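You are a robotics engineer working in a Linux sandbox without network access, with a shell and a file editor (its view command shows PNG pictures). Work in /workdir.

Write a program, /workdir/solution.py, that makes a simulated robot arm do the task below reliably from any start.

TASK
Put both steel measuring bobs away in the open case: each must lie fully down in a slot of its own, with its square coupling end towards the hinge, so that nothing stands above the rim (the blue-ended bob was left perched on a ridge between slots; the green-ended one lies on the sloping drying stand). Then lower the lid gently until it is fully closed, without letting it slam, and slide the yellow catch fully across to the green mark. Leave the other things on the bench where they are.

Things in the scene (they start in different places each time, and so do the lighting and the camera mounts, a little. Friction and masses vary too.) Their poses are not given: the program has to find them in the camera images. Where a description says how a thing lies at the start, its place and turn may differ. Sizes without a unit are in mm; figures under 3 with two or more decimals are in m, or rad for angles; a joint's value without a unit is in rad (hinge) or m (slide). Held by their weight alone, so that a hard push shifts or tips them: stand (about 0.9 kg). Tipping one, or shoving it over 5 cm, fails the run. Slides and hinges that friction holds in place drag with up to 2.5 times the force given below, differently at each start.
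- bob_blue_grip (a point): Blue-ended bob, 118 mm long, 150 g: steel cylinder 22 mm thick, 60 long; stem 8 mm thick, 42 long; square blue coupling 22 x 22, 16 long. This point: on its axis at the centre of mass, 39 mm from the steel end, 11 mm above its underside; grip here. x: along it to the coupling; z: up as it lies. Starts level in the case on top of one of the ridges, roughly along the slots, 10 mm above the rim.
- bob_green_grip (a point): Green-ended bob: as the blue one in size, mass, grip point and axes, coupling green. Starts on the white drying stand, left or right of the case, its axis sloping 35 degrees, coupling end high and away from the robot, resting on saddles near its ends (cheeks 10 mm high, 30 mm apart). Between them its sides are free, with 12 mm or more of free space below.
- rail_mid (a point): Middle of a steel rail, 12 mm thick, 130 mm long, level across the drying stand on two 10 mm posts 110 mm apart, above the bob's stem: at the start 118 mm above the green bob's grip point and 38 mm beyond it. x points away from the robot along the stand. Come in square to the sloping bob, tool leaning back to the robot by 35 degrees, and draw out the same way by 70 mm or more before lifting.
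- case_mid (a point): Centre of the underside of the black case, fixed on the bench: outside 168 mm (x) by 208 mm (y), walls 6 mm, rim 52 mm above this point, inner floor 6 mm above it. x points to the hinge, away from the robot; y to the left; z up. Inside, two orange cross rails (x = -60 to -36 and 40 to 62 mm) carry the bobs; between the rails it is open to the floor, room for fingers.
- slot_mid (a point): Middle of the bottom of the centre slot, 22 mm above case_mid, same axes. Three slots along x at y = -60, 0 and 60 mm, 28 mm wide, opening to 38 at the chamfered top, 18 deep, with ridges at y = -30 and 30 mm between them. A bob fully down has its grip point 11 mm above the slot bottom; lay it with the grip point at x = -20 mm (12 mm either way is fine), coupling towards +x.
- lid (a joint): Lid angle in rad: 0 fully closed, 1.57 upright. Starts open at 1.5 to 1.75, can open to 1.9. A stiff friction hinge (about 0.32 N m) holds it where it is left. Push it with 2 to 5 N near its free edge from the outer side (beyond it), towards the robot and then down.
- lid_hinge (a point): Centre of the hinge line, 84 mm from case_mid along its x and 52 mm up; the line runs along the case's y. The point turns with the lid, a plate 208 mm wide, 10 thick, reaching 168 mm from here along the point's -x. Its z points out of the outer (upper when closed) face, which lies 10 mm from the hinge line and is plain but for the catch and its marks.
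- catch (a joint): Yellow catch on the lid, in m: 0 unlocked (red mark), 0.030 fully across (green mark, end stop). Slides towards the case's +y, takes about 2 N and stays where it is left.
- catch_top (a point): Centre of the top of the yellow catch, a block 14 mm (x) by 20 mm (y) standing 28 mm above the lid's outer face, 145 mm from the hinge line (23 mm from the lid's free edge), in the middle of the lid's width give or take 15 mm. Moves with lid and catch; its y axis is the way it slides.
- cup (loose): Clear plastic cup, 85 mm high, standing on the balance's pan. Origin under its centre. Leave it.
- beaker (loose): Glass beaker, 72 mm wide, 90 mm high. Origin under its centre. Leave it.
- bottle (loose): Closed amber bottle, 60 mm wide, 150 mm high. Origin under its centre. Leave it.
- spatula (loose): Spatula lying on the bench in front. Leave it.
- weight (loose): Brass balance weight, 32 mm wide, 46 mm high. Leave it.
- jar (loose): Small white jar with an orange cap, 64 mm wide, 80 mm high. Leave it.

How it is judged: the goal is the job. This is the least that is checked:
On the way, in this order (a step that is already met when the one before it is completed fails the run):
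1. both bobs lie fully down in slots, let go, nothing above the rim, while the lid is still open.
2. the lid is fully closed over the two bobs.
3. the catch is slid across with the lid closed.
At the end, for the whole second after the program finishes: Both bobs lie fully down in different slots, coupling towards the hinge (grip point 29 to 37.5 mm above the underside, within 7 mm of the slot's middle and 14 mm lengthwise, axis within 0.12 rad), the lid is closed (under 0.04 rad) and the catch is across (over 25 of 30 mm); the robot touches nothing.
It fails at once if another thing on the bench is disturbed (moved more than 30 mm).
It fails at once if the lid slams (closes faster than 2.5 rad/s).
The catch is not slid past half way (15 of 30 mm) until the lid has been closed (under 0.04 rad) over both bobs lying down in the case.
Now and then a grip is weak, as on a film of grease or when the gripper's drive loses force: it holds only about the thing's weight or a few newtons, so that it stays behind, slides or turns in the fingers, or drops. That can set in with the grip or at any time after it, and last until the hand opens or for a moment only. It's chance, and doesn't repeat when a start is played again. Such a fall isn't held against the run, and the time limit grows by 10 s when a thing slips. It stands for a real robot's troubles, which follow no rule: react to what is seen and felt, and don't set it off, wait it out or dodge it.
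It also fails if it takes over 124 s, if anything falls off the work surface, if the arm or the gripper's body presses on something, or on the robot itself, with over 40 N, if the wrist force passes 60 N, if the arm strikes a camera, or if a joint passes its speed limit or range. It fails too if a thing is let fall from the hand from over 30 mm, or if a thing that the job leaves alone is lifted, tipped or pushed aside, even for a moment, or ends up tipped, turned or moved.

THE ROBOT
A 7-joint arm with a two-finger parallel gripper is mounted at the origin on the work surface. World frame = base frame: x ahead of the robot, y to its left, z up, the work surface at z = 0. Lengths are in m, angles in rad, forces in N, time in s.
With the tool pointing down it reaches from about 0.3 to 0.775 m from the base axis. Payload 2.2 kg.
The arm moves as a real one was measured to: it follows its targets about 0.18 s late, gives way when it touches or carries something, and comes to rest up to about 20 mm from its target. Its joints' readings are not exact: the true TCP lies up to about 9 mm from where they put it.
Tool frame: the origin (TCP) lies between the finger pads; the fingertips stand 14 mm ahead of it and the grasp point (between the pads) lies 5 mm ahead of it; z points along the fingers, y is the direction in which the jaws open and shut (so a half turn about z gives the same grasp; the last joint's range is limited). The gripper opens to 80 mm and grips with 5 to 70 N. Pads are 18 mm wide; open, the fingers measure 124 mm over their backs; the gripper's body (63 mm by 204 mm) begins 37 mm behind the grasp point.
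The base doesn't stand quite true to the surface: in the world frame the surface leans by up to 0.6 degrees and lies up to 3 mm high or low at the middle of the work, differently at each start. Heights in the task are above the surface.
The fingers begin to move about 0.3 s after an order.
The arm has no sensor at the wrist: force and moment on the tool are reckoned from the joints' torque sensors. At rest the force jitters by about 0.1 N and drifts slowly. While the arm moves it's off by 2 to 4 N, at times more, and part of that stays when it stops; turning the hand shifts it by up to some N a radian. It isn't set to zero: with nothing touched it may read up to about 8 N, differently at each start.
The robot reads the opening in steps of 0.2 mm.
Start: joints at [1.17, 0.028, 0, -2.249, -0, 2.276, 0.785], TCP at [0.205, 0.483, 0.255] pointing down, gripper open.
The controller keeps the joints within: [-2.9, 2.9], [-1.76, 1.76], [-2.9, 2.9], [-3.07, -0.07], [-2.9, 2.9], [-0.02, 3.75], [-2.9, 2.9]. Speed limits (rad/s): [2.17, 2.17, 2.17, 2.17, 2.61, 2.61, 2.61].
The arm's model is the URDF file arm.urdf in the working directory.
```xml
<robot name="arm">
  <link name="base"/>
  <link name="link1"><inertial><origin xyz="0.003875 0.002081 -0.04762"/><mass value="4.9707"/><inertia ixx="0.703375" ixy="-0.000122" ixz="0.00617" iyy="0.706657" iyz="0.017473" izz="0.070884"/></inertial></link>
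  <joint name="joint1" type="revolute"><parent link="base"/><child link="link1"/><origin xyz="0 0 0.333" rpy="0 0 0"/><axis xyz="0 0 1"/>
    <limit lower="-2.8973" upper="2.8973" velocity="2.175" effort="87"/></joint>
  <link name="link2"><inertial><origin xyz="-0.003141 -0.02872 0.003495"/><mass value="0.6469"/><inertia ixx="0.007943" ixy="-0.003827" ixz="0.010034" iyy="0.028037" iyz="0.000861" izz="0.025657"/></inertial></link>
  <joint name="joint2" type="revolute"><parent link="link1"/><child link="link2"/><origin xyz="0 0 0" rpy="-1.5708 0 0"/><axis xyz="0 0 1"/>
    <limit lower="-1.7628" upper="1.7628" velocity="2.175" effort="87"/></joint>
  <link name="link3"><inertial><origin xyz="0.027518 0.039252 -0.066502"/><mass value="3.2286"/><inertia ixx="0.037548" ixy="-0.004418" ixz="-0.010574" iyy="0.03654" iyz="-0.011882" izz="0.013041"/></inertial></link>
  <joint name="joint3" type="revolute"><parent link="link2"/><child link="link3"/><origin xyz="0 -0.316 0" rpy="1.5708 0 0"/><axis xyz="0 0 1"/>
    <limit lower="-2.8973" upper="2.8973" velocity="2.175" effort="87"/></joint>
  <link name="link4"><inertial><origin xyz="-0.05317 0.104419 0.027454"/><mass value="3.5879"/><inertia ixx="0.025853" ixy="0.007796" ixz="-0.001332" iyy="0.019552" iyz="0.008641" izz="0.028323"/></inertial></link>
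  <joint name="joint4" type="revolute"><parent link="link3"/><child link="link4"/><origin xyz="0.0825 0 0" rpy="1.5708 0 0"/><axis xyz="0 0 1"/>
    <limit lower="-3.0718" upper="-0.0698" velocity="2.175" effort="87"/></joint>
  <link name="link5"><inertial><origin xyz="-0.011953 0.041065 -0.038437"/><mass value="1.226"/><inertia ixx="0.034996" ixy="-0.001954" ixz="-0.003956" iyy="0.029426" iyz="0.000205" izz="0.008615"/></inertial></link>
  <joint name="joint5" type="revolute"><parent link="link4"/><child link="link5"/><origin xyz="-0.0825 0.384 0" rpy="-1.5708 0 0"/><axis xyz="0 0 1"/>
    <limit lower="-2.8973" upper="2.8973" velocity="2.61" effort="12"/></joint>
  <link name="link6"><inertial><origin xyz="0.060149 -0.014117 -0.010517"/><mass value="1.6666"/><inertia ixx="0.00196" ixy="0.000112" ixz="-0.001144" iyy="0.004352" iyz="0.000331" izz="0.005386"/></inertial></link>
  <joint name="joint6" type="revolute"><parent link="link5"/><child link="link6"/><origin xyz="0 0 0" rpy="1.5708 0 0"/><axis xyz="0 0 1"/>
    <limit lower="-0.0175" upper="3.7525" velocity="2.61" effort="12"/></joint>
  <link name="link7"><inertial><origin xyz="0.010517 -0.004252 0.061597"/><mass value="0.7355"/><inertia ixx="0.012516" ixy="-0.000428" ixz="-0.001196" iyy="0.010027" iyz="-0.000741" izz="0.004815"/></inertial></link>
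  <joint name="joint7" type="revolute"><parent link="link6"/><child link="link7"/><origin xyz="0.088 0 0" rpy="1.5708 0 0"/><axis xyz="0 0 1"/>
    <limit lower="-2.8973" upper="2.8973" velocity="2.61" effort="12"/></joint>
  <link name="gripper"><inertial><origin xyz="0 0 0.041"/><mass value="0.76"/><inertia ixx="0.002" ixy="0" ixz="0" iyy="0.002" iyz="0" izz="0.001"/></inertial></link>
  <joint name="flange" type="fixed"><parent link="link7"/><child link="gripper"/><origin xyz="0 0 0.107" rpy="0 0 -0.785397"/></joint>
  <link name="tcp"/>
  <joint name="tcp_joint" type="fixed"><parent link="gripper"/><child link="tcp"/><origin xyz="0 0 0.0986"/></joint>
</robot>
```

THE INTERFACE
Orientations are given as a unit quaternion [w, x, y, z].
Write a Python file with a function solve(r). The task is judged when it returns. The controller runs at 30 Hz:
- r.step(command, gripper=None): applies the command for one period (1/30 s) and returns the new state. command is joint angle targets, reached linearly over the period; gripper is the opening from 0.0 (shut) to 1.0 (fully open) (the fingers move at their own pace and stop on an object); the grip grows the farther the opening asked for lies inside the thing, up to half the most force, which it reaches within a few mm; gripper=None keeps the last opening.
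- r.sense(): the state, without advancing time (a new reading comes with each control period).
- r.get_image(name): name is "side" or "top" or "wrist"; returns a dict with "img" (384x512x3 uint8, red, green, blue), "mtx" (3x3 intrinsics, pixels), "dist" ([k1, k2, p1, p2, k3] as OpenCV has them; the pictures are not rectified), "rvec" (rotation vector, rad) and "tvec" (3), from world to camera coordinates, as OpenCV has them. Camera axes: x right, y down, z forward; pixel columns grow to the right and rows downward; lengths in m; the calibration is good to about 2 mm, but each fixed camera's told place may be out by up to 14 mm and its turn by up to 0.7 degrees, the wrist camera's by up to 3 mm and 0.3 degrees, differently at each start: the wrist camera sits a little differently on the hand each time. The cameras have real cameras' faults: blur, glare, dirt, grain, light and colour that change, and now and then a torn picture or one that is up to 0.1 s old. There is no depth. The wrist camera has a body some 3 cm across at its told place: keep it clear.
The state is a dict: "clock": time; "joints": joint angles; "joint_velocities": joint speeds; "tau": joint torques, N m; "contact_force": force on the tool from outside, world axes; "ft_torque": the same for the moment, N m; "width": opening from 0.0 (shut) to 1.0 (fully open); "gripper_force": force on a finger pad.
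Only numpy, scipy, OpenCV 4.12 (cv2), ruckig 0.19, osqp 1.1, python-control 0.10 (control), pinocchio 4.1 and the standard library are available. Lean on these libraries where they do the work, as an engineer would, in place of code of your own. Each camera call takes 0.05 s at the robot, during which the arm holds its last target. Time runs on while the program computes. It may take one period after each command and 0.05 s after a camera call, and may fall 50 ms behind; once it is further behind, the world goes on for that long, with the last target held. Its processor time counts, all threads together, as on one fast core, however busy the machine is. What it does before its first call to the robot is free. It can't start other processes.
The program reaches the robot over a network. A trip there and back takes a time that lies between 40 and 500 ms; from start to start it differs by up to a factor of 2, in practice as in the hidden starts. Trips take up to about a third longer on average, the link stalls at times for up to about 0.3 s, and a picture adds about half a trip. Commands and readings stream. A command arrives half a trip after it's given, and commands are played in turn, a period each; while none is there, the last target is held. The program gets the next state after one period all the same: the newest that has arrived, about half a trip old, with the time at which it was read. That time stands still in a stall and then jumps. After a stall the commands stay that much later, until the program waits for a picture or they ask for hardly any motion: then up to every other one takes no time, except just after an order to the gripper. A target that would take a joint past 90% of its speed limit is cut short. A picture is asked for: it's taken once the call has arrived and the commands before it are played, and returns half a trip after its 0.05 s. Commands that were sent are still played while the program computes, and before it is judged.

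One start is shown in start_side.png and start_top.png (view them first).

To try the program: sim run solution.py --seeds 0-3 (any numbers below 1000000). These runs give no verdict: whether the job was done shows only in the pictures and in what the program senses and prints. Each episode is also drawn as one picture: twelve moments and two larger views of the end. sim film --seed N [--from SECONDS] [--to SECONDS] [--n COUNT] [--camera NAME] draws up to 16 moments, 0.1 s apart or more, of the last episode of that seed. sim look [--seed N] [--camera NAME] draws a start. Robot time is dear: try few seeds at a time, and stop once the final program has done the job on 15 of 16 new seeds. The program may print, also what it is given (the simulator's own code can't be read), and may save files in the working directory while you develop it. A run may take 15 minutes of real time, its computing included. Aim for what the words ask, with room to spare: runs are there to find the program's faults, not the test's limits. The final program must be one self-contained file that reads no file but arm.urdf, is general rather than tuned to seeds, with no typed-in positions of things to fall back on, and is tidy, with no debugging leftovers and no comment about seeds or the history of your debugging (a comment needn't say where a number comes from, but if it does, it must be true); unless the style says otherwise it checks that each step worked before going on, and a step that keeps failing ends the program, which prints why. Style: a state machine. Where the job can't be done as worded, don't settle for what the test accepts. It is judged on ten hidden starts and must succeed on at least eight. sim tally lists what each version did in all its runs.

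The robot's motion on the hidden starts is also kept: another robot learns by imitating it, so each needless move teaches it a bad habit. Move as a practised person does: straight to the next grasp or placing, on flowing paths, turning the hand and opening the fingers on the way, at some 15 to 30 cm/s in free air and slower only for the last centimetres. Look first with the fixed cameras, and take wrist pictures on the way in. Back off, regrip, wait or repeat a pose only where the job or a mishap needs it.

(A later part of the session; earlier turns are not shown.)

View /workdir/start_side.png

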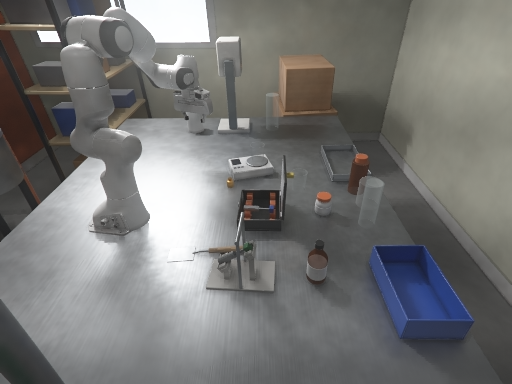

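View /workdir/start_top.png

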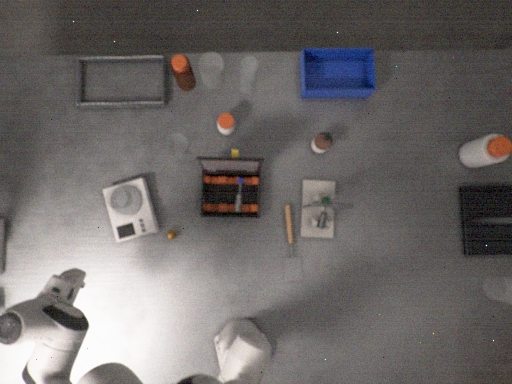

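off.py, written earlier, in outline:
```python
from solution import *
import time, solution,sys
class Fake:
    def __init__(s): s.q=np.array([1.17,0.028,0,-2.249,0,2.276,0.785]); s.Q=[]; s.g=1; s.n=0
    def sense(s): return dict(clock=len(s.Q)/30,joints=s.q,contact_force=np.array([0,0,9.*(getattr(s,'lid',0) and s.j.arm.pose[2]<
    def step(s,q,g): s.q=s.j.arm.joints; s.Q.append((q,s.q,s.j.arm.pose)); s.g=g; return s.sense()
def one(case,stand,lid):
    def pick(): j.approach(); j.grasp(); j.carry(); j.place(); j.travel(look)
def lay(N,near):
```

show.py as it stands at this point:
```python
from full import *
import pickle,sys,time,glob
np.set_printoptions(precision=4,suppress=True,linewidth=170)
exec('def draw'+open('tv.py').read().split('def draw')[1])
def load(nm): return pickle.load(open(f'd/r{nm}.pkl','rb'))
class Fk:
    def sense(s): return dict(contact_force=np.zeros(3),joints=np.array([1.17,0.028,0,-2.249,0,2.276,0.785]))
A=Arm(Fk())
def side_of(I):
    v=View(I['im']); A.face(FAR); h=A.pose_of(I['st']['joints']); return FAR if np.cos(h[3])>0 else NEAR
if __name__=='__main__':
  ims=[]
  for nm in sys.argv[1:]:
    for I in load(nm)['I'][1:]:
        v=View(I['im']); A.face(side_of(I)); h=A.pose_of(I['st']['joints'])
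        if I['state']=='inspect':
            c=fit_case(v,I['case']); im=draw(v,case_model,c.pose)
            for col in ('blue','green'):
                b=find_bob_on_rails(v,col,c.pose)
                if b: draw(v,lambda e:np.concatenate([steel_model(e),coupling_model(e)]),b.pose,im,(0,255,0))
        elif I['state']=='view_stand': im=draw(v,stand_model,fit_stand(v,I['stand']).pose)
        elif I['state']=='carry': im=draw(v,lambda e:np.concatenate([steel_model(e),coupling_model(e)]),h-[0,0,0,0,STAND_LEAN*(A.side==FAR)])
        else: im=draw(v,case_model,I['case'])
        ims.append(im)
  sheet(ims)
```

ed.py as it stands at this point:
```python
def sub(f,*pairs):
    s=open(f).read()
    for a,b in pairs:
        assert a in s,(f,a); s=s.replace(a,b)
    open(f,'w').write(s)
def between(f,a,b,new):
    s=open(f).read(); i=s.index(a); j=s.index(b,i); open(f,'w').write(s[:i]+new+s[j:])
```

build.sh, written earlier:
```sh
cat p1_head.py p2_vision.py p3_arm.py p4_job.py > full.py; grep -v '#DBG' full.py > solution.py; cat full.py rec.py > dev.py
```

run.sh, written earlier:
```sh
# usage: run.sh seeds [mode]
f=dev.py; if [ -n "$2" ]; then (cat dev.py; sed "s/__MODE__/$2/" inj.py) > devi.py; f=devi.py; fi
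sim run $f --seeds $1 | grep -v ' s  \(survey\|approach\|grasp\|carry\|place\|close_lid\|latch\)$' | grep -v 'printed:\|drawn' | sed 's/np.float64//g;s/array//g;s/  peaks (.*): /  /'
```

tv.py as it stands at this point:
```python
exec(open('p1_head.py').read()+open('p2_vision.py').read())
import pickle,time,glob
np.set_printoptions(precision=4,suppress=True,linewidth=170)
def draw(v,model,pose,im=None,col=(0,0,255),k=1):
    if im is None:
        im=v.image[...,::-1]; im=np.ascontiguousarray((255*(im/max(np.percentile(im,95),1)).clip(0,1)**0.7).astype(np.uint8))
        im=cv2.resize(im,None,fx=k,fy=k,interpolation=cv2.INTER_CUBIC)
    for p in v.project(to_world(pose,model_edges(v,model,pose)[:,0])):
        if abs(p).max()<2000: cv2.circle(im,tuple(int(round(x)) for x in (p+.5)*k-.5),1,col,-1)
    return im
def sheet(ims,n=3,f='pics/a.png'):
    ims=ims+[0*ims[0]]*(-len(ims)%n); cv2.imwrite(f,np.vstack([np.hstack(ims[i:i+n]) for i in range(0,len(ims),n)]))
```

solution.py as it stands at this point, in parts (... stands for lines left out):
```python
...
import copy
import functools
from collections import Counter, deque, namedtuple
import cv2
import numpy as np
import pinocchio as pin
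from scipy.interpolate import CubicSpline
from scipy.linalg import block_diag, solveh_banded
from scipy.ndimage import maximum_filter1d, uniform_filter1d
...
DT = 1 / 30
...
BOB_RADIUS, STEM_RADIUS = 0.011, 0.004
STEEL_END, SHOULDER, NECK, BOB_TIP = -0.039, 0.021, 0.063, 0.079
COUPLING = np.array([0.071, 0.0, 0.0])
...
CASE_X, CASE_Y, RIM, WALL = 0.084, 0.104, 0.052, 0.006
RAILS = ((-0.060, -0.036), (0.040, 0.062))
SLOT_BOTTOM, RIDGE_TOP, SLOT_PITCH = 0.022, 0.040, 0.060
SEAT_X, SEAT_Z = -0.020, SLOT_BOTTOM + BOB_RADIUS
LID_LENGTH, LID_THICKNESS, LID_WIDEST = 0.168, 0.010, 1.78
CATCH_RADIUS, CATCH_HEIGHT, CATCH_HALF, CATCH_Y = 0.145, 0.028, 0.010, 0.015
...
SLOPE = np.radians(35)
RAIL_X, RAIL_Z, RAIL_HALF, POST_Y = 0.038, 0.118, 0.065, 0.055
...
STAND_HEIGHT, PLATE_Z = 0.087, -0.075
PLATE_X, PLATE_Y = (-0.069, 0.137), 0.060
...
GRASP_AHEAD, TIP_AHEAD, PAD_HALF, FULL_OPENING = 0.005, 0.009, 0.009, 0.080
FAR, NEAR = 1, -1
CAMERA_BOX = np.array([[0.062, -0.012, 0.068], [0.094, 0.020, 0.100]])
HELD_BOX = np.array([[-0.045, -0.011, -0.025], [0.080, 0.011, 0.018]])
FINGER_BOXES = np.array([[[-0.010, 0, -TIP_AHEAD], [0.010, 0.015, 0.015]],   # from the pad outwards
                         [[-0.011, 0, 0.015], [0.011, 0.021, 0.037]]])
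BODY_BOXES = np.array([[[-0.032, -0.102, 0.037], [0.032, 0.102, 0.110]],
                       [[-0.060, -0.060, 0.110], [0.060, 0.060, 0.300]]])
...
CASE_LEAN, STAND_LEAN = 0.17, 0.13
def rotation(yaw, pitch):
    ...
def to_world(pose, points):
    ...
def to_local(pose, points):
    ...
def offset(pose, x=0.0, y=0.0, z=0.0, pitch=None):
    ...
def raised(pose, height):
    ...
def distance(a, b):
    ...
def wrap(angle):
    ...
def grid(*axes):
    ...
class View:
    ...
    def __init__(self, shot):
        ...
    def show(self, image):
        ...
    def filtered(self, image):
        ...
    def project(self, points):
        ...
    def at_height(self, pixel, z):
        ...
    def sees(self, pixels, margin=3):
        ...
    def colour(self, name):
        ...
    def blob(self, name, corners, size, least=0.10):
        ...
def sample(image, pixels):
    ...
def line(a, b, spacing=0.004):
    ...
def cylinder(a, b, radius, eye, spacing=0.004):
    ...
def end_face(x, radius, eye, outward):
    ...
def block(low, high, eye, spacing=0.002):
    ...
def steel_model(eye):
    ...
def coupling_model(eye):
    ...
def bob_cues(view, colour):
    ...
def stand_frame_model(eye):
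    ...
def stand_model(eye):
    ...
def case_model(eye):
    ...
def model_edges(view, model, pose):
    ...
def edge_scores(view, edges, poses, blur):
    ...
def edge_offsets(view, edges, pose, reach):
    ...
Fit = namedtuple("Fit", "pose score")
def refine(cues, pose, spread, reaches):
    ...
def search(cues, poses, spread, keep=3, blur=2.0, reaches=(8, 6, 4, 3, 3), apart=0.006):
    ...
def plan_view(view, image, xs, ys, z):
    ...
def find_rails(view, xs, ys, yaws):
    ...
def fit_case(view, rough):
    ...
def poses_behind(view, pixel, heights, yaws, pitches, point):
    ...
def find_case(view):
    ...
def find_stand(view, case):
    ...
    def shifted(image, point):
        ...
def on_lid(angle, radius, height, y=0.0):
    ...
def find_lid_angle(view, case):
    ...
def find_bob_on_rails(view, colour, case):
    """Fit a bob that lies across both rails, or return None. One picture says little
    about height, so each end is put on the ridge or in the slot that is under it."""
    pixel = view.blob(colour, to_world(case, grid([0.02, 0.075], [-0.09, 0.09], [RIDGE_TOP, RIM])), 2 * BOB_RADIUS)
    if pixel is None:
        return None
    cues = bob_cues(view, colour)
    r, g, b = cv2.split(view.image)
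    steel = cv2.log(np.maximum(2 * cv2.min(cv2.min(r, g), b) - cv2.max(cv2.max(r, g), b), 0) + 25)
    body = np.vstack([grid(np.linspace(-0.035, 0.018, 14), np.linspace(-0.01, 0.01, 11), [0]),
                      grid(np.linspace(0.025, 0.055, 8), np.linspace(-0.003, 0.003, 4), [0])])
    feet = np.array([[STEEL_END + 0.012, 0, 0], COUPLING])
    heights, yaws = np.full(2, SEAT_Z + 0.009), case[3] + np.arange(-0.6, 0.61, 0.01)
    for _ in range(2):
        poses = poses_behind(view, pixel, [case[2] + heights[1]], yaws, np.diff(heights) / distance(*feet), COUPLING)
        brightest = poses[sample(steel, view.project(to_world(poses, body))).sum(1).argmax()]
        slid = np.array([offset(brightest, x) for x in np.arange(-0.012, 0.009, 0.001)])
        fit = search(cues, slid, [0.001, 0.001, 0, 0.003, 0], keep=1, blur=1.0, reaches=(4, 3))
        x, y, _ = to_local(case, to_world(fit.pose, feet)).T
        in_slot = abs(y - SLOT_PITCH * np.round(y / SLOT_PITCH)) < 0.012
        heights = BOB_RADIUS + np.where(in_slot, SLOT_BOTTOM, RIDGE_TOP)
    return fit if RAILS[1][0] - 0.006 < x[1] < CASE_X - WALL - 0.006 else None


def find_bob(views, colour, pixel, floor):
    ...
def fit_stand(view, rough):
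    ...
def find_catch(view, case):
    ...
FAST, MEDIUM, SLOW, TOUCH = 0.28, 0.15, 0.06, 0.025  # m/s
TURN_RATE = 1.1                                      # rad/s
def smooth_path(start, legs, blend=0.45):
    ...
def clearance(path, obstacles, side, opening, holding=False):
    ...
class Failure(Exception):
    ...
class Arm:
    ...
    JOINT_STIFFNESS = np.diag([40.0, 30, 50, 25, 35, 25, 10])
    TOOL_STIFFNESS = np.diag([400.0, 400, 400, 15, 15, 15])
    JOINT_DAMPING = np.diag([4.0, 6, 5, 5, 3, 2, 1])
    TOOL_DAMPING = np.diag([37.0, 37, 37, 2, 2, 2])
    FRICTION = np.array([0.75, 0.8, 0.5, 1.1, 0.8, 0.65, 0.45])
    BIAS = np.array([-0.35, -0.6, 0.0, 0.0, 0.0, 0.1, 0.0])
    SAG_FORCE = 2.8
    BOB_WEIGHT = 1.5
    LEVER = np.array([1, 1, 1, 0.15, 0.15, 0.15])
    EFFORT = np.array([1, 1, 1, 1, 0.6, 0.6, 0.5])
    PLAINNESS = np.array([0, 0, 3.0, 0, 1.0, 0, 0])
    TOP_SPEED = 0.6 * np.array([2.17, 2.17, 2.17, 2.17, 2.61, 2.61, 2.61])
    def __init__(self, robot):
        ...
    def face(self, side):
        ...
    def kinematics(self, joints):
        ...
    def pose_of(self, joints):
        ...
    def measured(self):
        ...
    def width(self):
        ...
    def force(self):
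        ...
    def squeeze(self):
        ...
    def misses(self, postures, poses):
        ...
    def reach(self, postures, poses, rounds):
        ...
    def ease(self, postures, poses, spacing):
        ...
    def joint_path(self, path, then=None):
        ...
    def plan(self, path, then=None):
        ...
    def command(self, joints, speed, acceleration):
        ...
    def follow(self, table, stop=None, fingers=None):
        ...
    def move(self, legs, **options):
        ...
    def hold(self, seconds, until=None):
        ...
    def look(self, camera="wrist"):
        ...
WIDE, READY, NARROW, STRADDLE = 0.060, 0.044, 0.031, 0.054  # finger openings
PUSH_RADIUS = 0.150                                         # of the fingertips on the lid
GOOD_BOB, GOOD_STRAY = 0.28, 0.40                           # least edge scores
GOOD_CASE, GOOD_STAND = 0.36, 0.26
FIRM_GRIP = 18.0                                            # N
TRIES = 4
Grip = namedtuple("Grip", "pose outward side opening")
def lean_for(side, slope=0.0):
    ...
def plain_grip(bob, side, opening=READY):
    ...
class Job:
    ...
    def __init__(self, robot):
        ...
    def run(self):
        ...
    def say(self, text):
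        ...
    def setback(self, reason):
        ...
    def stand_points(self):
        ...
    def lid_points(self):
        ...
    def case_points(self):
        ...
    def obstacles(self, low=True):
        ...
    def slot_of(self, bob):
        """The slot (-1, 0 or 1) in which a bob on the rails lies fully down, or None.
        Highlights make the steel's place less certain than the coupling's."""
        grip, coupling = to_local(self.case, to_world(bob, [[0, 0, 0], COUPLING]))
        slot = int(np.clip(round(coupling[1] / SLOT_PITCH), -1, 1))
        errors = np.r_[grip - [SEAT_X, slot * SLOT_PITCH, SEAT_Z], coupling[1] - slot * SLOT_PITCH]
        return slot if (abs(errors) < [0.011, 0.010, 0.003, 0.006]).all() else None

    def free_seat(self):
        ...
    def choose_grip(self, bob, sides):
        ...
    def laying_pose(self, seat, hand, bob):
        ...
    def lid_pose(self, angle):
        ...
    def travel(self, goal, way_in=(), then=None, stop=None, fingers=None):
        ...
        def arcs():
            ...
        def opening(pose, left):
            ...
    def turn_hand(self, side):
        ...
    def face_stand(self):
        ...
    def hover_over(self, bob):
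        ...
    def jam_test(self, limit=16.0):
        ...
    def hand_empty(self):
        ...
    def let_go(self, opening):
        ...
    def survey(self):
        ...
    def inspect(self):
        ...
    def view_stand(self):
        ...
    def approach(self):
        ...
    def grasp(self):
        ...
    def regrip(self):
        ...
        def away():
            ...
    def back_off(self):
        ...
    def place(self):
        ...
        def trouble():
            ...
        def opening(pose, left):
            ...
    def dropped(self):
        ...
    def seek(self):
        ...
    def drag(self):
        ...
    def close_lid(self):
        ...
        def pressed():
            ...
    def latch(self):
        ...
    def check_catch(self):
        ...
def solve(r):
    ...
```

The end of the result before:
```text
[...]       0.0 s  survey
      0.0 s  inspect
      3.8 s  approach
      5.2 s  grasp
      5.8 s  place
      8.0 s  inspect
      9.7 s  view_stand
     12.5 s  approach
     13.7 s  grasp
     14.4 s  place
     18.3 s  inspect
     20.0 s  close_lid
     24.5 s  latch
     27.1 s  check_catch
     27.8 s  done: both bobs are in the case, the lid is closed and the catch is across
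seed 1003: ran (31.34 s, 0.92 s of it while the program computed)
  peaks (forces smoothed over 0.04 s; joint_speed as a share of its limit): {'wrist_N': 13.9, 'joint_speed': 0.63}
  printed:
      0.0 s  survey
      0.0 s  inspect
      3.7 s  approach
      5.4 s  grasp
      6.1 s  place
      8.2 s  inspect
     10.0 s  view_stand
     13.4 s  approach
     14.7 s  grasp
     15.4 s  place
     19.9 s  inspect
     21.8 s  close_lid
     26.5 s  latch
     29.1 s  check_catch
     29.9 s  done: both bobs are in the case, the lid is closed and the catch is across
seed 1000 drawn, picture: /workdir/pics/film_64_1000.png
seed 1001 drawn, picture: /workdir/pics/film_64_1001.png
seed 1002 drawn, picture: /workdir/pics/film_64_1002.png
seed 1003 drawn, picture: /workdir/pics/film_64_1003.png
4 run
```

```bash
cd /workdir && cat > fs.py <<'E'
import cv2,sys,glob,numpy as np
R=[]
for s in sys.argv[1:]:
    im=cv2.imread(sorted(glob.glob(f'pics/film_*_{s}.png'))[-1]); R.append(np.hstack([im[675:],cv2.resize(im[450:675,:300],(600,450))]))
cv2.imwrite('pics/a.png',np.vstack(R))
E
python3 fs.py 1000 1001 1002 1003; sim tally | tail -2; OMP_NUM_THREADS=1 python3 - <<'E'
from off import *
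import off
for a in lay(200,0):
    if abs(a[1][3])>.42:
        fs=[]; F=off.Fake
        class G(F):
            def __init__(s): F.__init__(s); fs.append(s)
        off.Fake=G; r=one(*a); off.Fake=F
        if r[1]>.95:
            C,Q,P=map(np.array,zip(*fs[0].Q)); V=np.diff(C,axis=0)*30; i,j=np.unravel_index(abs(V/(Arm.TOP_SPEED/.6)).argmax(),V.shape)
            print(i/30,j,V[i-5:i+6,j],np.diff(Q,axis=0)[i-5:i+6,j]*30,Q[i],P[i])
E
```

View /workdir/pics/a.png

```text
version 21, devi.py: 1 runs, on seeds 31; peak wrist force 13 N, highest fall 0 mm, largest shift of a thing to be left alone 2 mm
version 22, solution.py as it stands: 4 runs, on seeds 1000-1003; peak wrist force 15 N, highest fall 0 mm, largest shift of a thing to be left alone 0 mm
7.8 4 [ 0.5   0.29 -0.14 -0.8  -2.02 -2.65 -2.48 -1.58 -0.9  -0.53 -0.44] [ 0.57  0.54  0.43  0.18 -0.25 -0.81 -1.28 -1.48 -1.41 -1.16 -0.93] [-1.54  0.09  1.01 -2.62  0.24  3.11  0.34] [ 0.44 -0.27  0.18 -0.34  0.45]
7.533333333333333 4 [ 0.58  0.51  0.13 -0.66 -2.28 -2.97 -2.46 -0.79  0.32  0.82  0.71] [ 0.45  0.5   0.49  0.3  -0.17 -0.86 -1.41 -1.46 -1.05 -0.49 -0.06] [-0.76  0.1   0.35 -2.59  0.13  3.16  0.57] [ 0.48 -0.22  0.18 -0.34  0.48]
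10.266666666666667 4 [-1.93 -1.69 -1.2   0.19  1.85  3.19  2.94  2.33  1.48  1.36  1.28] [-0.61 -0.96 -1.19 -1.07 -0.41  0.53  1.22  1.54  1.57  1.53  1.46] [ 1.4   0.11 -0.9  -2.66 -0.51  3.17 -1.67] [0.42 0.26 0.17 0.34 0.45]
7.233333333333333 6 [-0.58 -0.33  0.12  0.74  1.88  2.53  2.14  0.74 -0.23 -0.69 -0.56] [-0.67 -0.62 -0.48 -0.21  0.19  0.67  1.05  1.04  0.73  0.37  0.14] [-0.4   0.07  0.12 -2.58  0.3   3.19  0.48] [ 0.51 -0.17  0.21 -0.28  0.54]
```

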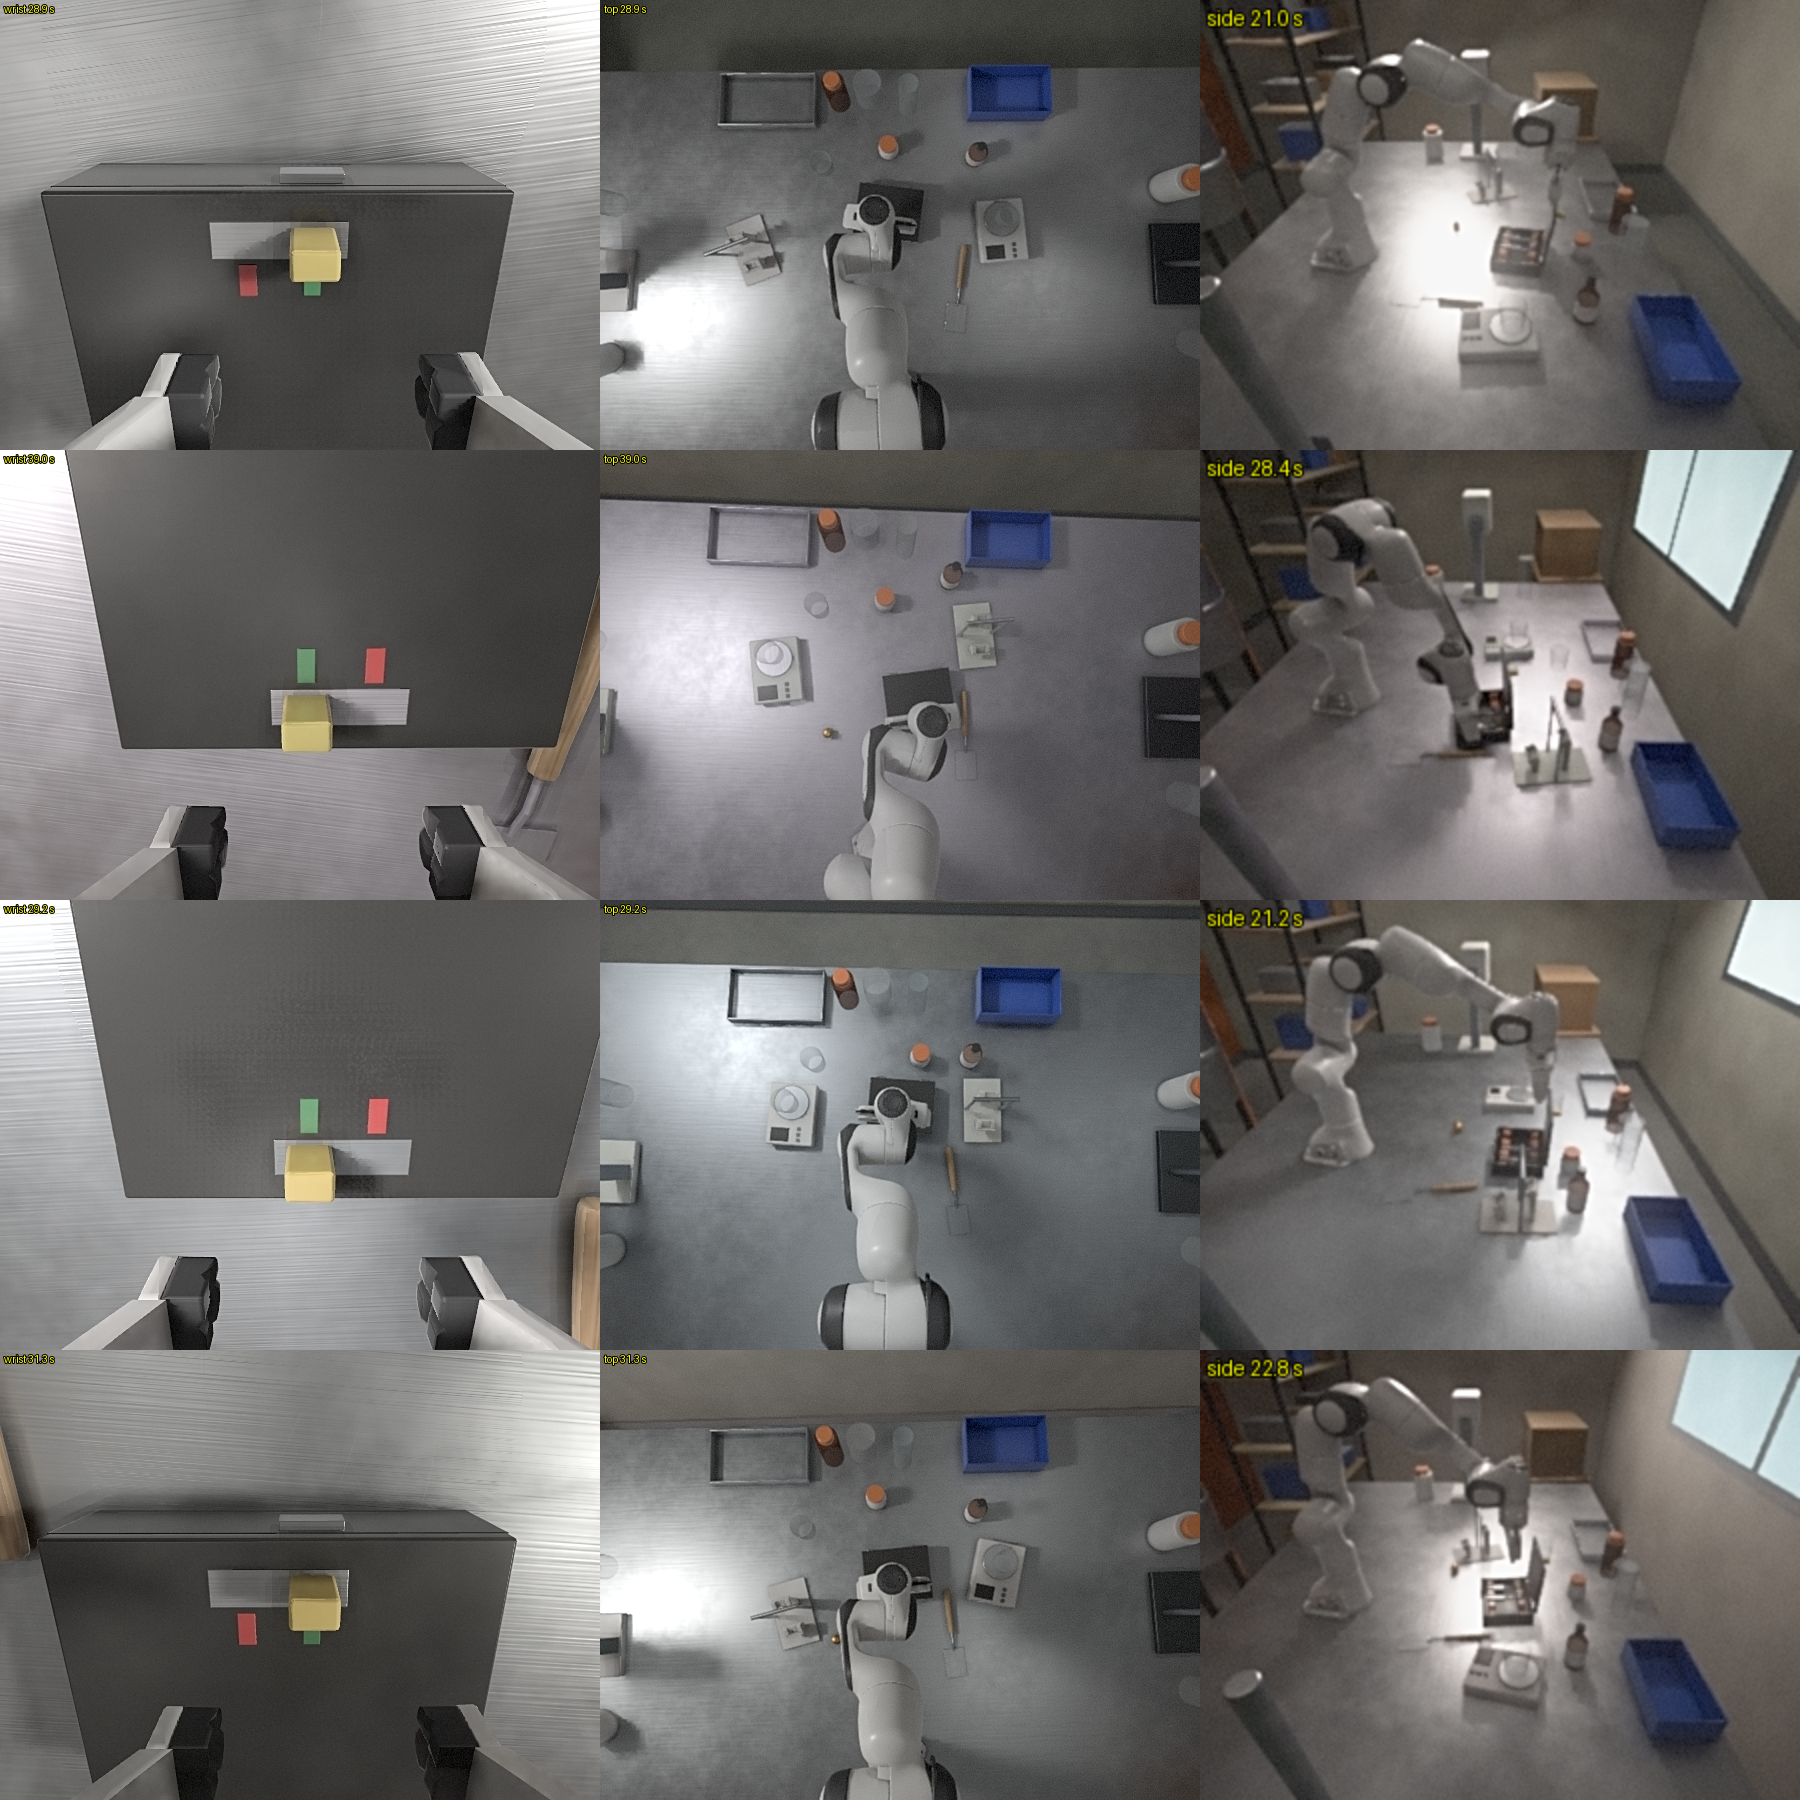

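```bash
cd /workdir && sim film --seed 1001 --from 16.4 --to 21.7 --n 12 --camera wrist; cp $(ls -t pics/part* | head -1) pics/b.png
```

View /workdir/pics/b.png

```text
picture: /workdir/pics/part_3_1001.png
```

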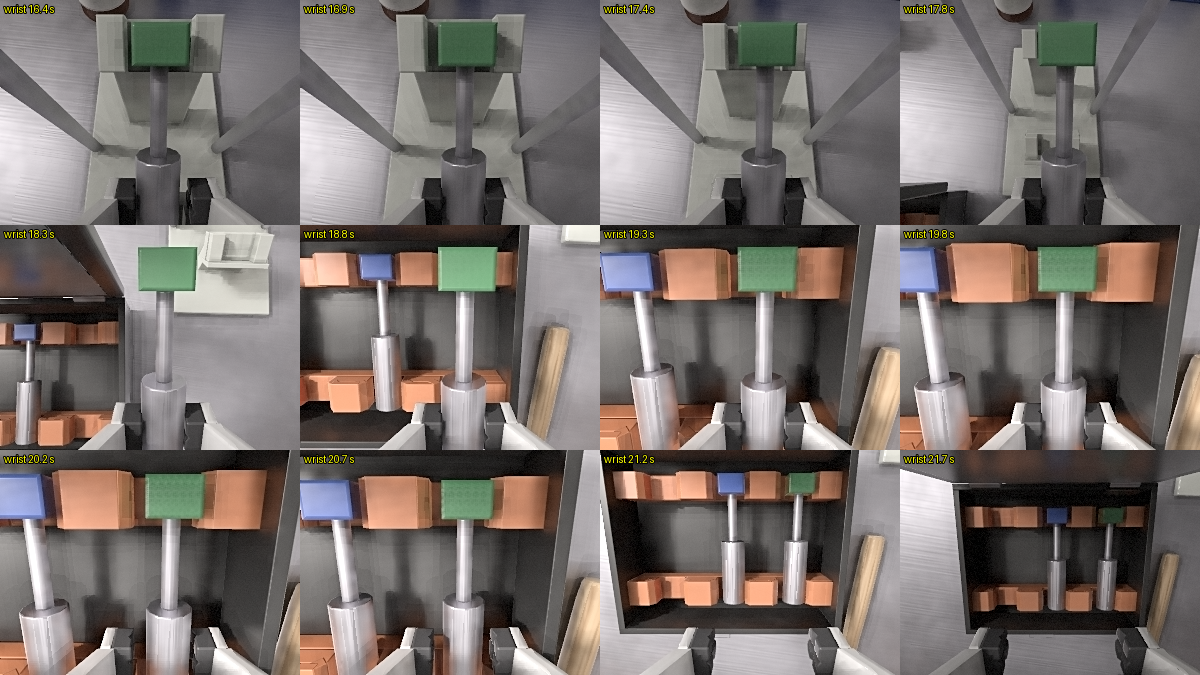

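```bash
cd /workdir && sh run.sh 1001 | tee /tmp/o; OMP_NUM_THREADS=1 python3 show.py $(grep ' rec ' /tmp/o | awk '{print $2}')
```

View /workdir/pics/a.png

```text
seed 1001: ran (27.54 s, 0.82 s of it while the program computed)
  {'wrist_N': 15.46, 'joint_speed': 0.62}
      0.0 s    case [ 0.44  -0.112  0.     0.18   0.   ] 0.51, stand [ 0.616 -0.296  0.087  0.12   0.   ] 1.35, lid 1.52
      0.0 s  inspect
      3.8 s    case [ 0.4429 -0.1086  0.0021  0.1635  0.    ] 0.75
      3.8 s    blue 0.46
      3.8 s    off seat -1: [-4.  31.2 18.  27.6]
      5.8 s    grip 0.0212 34.7 err [-0.8  0.5  0.6] rel [0. 0. 0.] 0.17 0.044
      8.0 s    release err [-0.5  1.6  0.3]
      8.0 s  inspect
      9.7 s    case [ 0.4428 -0.1089  0.0024  0.1638  0.    ] 0.69
      9.7 s    blue 0.53
      9.7 s    off seat 0: [-0.4 -0.3 -0.  -0.3]
      9.7 s  view_stand
     11.7 s    stand [ 0.6154 -0.2974  0.0824  0.1397 -0.    ] 0.56 bob [-0.4  0.   2.  15.6  3.5] 0.71
     13.6 s    grip 0.0212 35.0 err [0.3 2.1 0.2] rel [0. 0. 0.] 0.13 0.044
     17.0 s    release err [-0.4  0.7  2.3]
     17.0 s  inspect
     18.7 s    case [ 0.4428 -0.1088  0.0024  0.164   0.    ] 0.64
     18.7 s    blue 0.53
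     18.7 s    off seat 0: [-0.3 -1.5 -0.  -0.1]
     18.7 s    green 0.47
     18.7 s    off seat -1: [ 0.3 -3.1  0.  -6. ]
     23.0 s    lid err [ 2.1  1.9 -0.8] [-6.3  5.5 14.8]
     25.6 s  check_catch
     26.1 s    catch 0.016543792323896942
     26.1 s  done: both bobs are in the case, the lid is closed and the catch is across
    rec 61285
1 run
```

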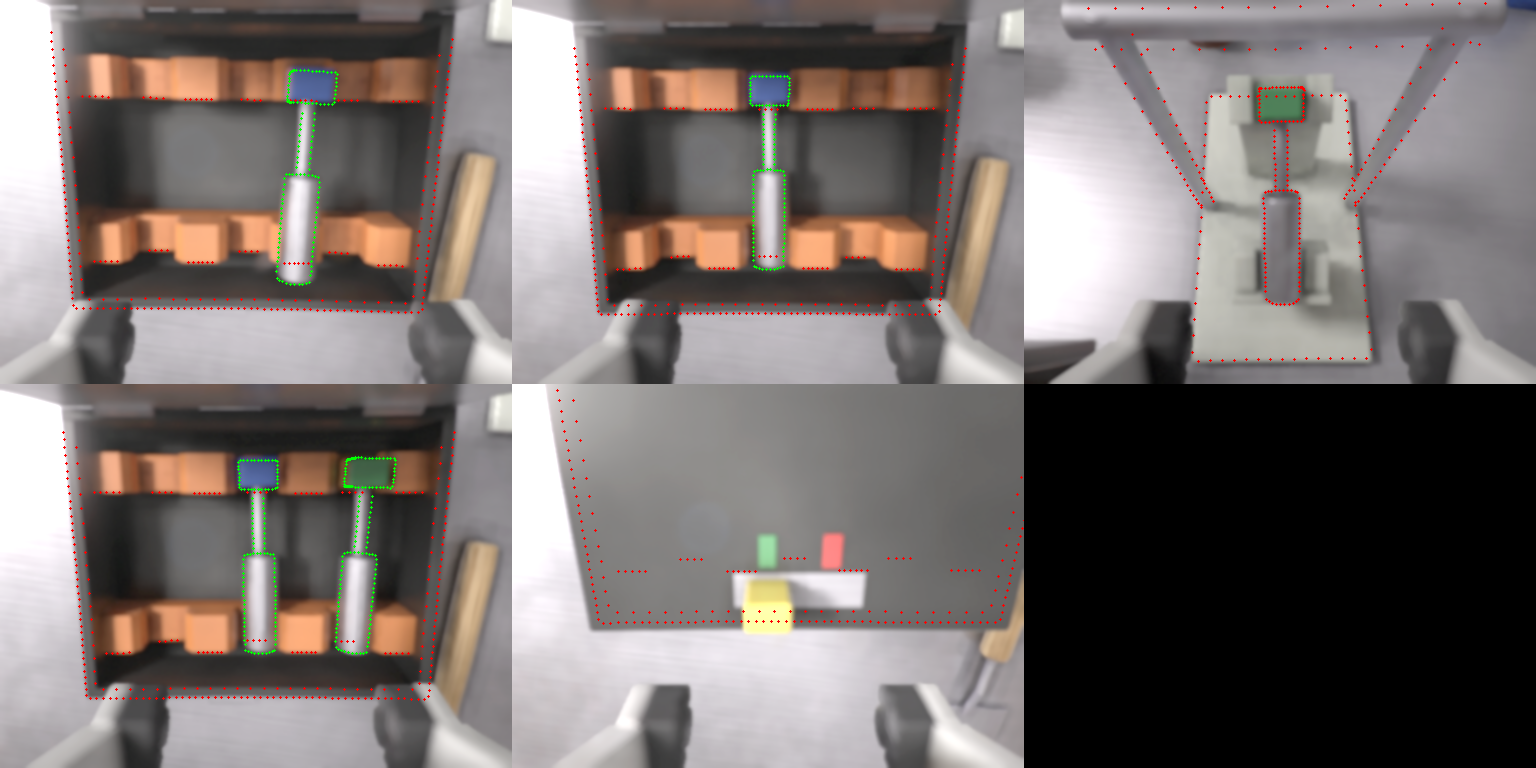

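```bash
cd /workdir && cat > se.py <<'E'
from show import *
import full,inspect
src=inspect.getsource(find_bob_on_rails)
rec=[]
for f in sorted(glob.glob('d/r*.pkl')):
    d=pickle.load(open(f,'rb')); I=[i for i in d['I'] if i['state']=='inspect']
    if any('done' in s for _,s in d['log']):
        v=View(I[-1]['im']); rec.append((f,v,fit_case(v,I[-1]['case']).pose))
for h in (0,0.005,0.008,0.011):
    exec(src.replace('[case[2] + heights[1]]',f'[case[2] + heights[1] + {h}]').replace('distance(*feet), COUPLING)',f'distance(*feet), COUPLING + [0,0,{h}])'),vars(full))
    R=[]
    for f,v,c in rec:
        for col in('blue','green'):
            b=full.find_bob_on_rails(v,col,c); g,k=to_local(c,to_world(b.pose,[[0,0,0],COUPLING])); s=round(k[1]/.06); sg=s or 1
            R.append([abs(s),1e3*(g[0]-SEAT_X),1e3*sg*(g[1]-.06*s),1e3*sg*(k[1]-.06*s),b.score])
    R=np.array(R)
    for o in(0,1): r=R[R[:,0]==o,1:]; print(h,o,len(r),r.mean(0).round(2),r.min(0).round(2),r.max(0).round(2))
E
OMP_NUM_THREADS=1 python3 se.py
```

```text
0 0 30 [-0.13  1.44 -0.05  0.5 ] [-7.74 -2.28 -3.16  0.36] [5.44 6.69 3.39 0.64]
0 1 30 [2.77 0.4  2.3  0.5 ] [-1.36 -4.58 -0.89  0.32] [10.42  4.45  5.96  0.61]
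0.005 0 30 [-0.15  1.41 -0.1   0.51] [-7.89 -2.02 -2.6   0.36] [5.69 6.22 3.08 0.64]
0.005 1 30 [2.58 0.5  1.02 0.53] [-1.63 -3.57 -1.85  0.39] [10.44  4.2   4.72  0.62]
0.008 0 30 [-0.16  1.46 -0.13  0.5 ] [-7.86 -1.89 -2.54  0.36] [5.67 7.1  2.92 0.64]
0.008 1 30 [2.43 1.15 0.59 0.52] [-1.66 -3.21 -2.26  0.39] [10.3   4.88  4.03  0.61]
0.011 0 30 [-0.1   1.4  -0.24  0.51] [-7.83 -2.72 -2.55  0.38] [5.64 6.77 2.76 0.64]
0.011 1 30 [2.26 1.68 0.05 0.5 ] [-2.9  -3.02 -2.63  0.37] [10.17  5.13  3.18  0.58]
```

```bash
cd /workdir && python3 - <<'E'
from ed import *
sub('p2_vision.py',('''        poses = poses_behind(view, pixel, [case[2] + heights[1]], yaws, np.diff(heights) / distance(*feet), COUPLING)
''','''        poses = poses_behind(view, pixel, [case[2] + heights[1] + seen[2]], yaws, np.diff(heights) / distance(*feet), seen)
'''),
('''    feet = np.array([[STEEL_END + 0.012, 0, 0], COUPLING])
''','''    feet = np.array([[STEEL_END + 0.012, 0, 0], COUPLING])
    seen = COUPLING + [0, 0, 0.008]  # the ridges hide most of its sides
'''))
sub('p4_job.py',('[0.011, 0.010, 0.003, 0.006]','[0.011, 0.010, 0.003, 0.007]'))
E
sh build.sh; cat > fin.sh <<'E'
sim run solution.py --seeds $1 | grep -v ' s  \(survey\|inspect\|view_stand\|approach\|grasp\|place\|close_lid\|latch\|check_catch\)$' | grep -v 'printed:\|drawn' | sed 's/  peaks (.*): /  /'; sim tally | tail -1
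E
sh fin.sh 2000-2003; python3 fs.py 2000 2001 2002 2003
```

View /workdir/pics/a.png

```text
seed 2000: ran (29.26 s, 0.78 s of it while the program computed)
  {'wrist_N': 14.5, 'joint_speed': 0.63}
     27.8 s  done: both bobs are in the case, the lid is closed and the catch is across
seed 2001: ran (40.31 s, 0.71 s of it while the program computed)
  {'wrist_N': 14.23, 'joint_speed': 0.61}
     16.8 s  dropped
     16.8 s    the green bob slipped out
     21.5 s  regrip
     21.5 s    the grip on the green bob is weak
     38.8 s  done: both bobs are in the case, the lid is closed and the catch is across
seed 2002: ran (28.46 s, 0.82 s of it while the program computed)
  {'wrist_N': 15.35, 'joint_speed': 0.61}
     27.0 s  done: both bobs are in the case, the lid is closed and the catch is across
seed 2003: ran (29.91 s, 0.97 s of it while the program computed)
  {'wrist_N': 14.01, 'joint_speed': 0.61}
     28.5 s  done: both bobs are in the case, the lid is closed and the catch is across
4 run
version 24, solution.py as it stands: 4 runs, on seeds 2000-2003; peak wrist force 15 N, highest fall 7 mm, largest shift of a thing to be left alone 2 mm
```

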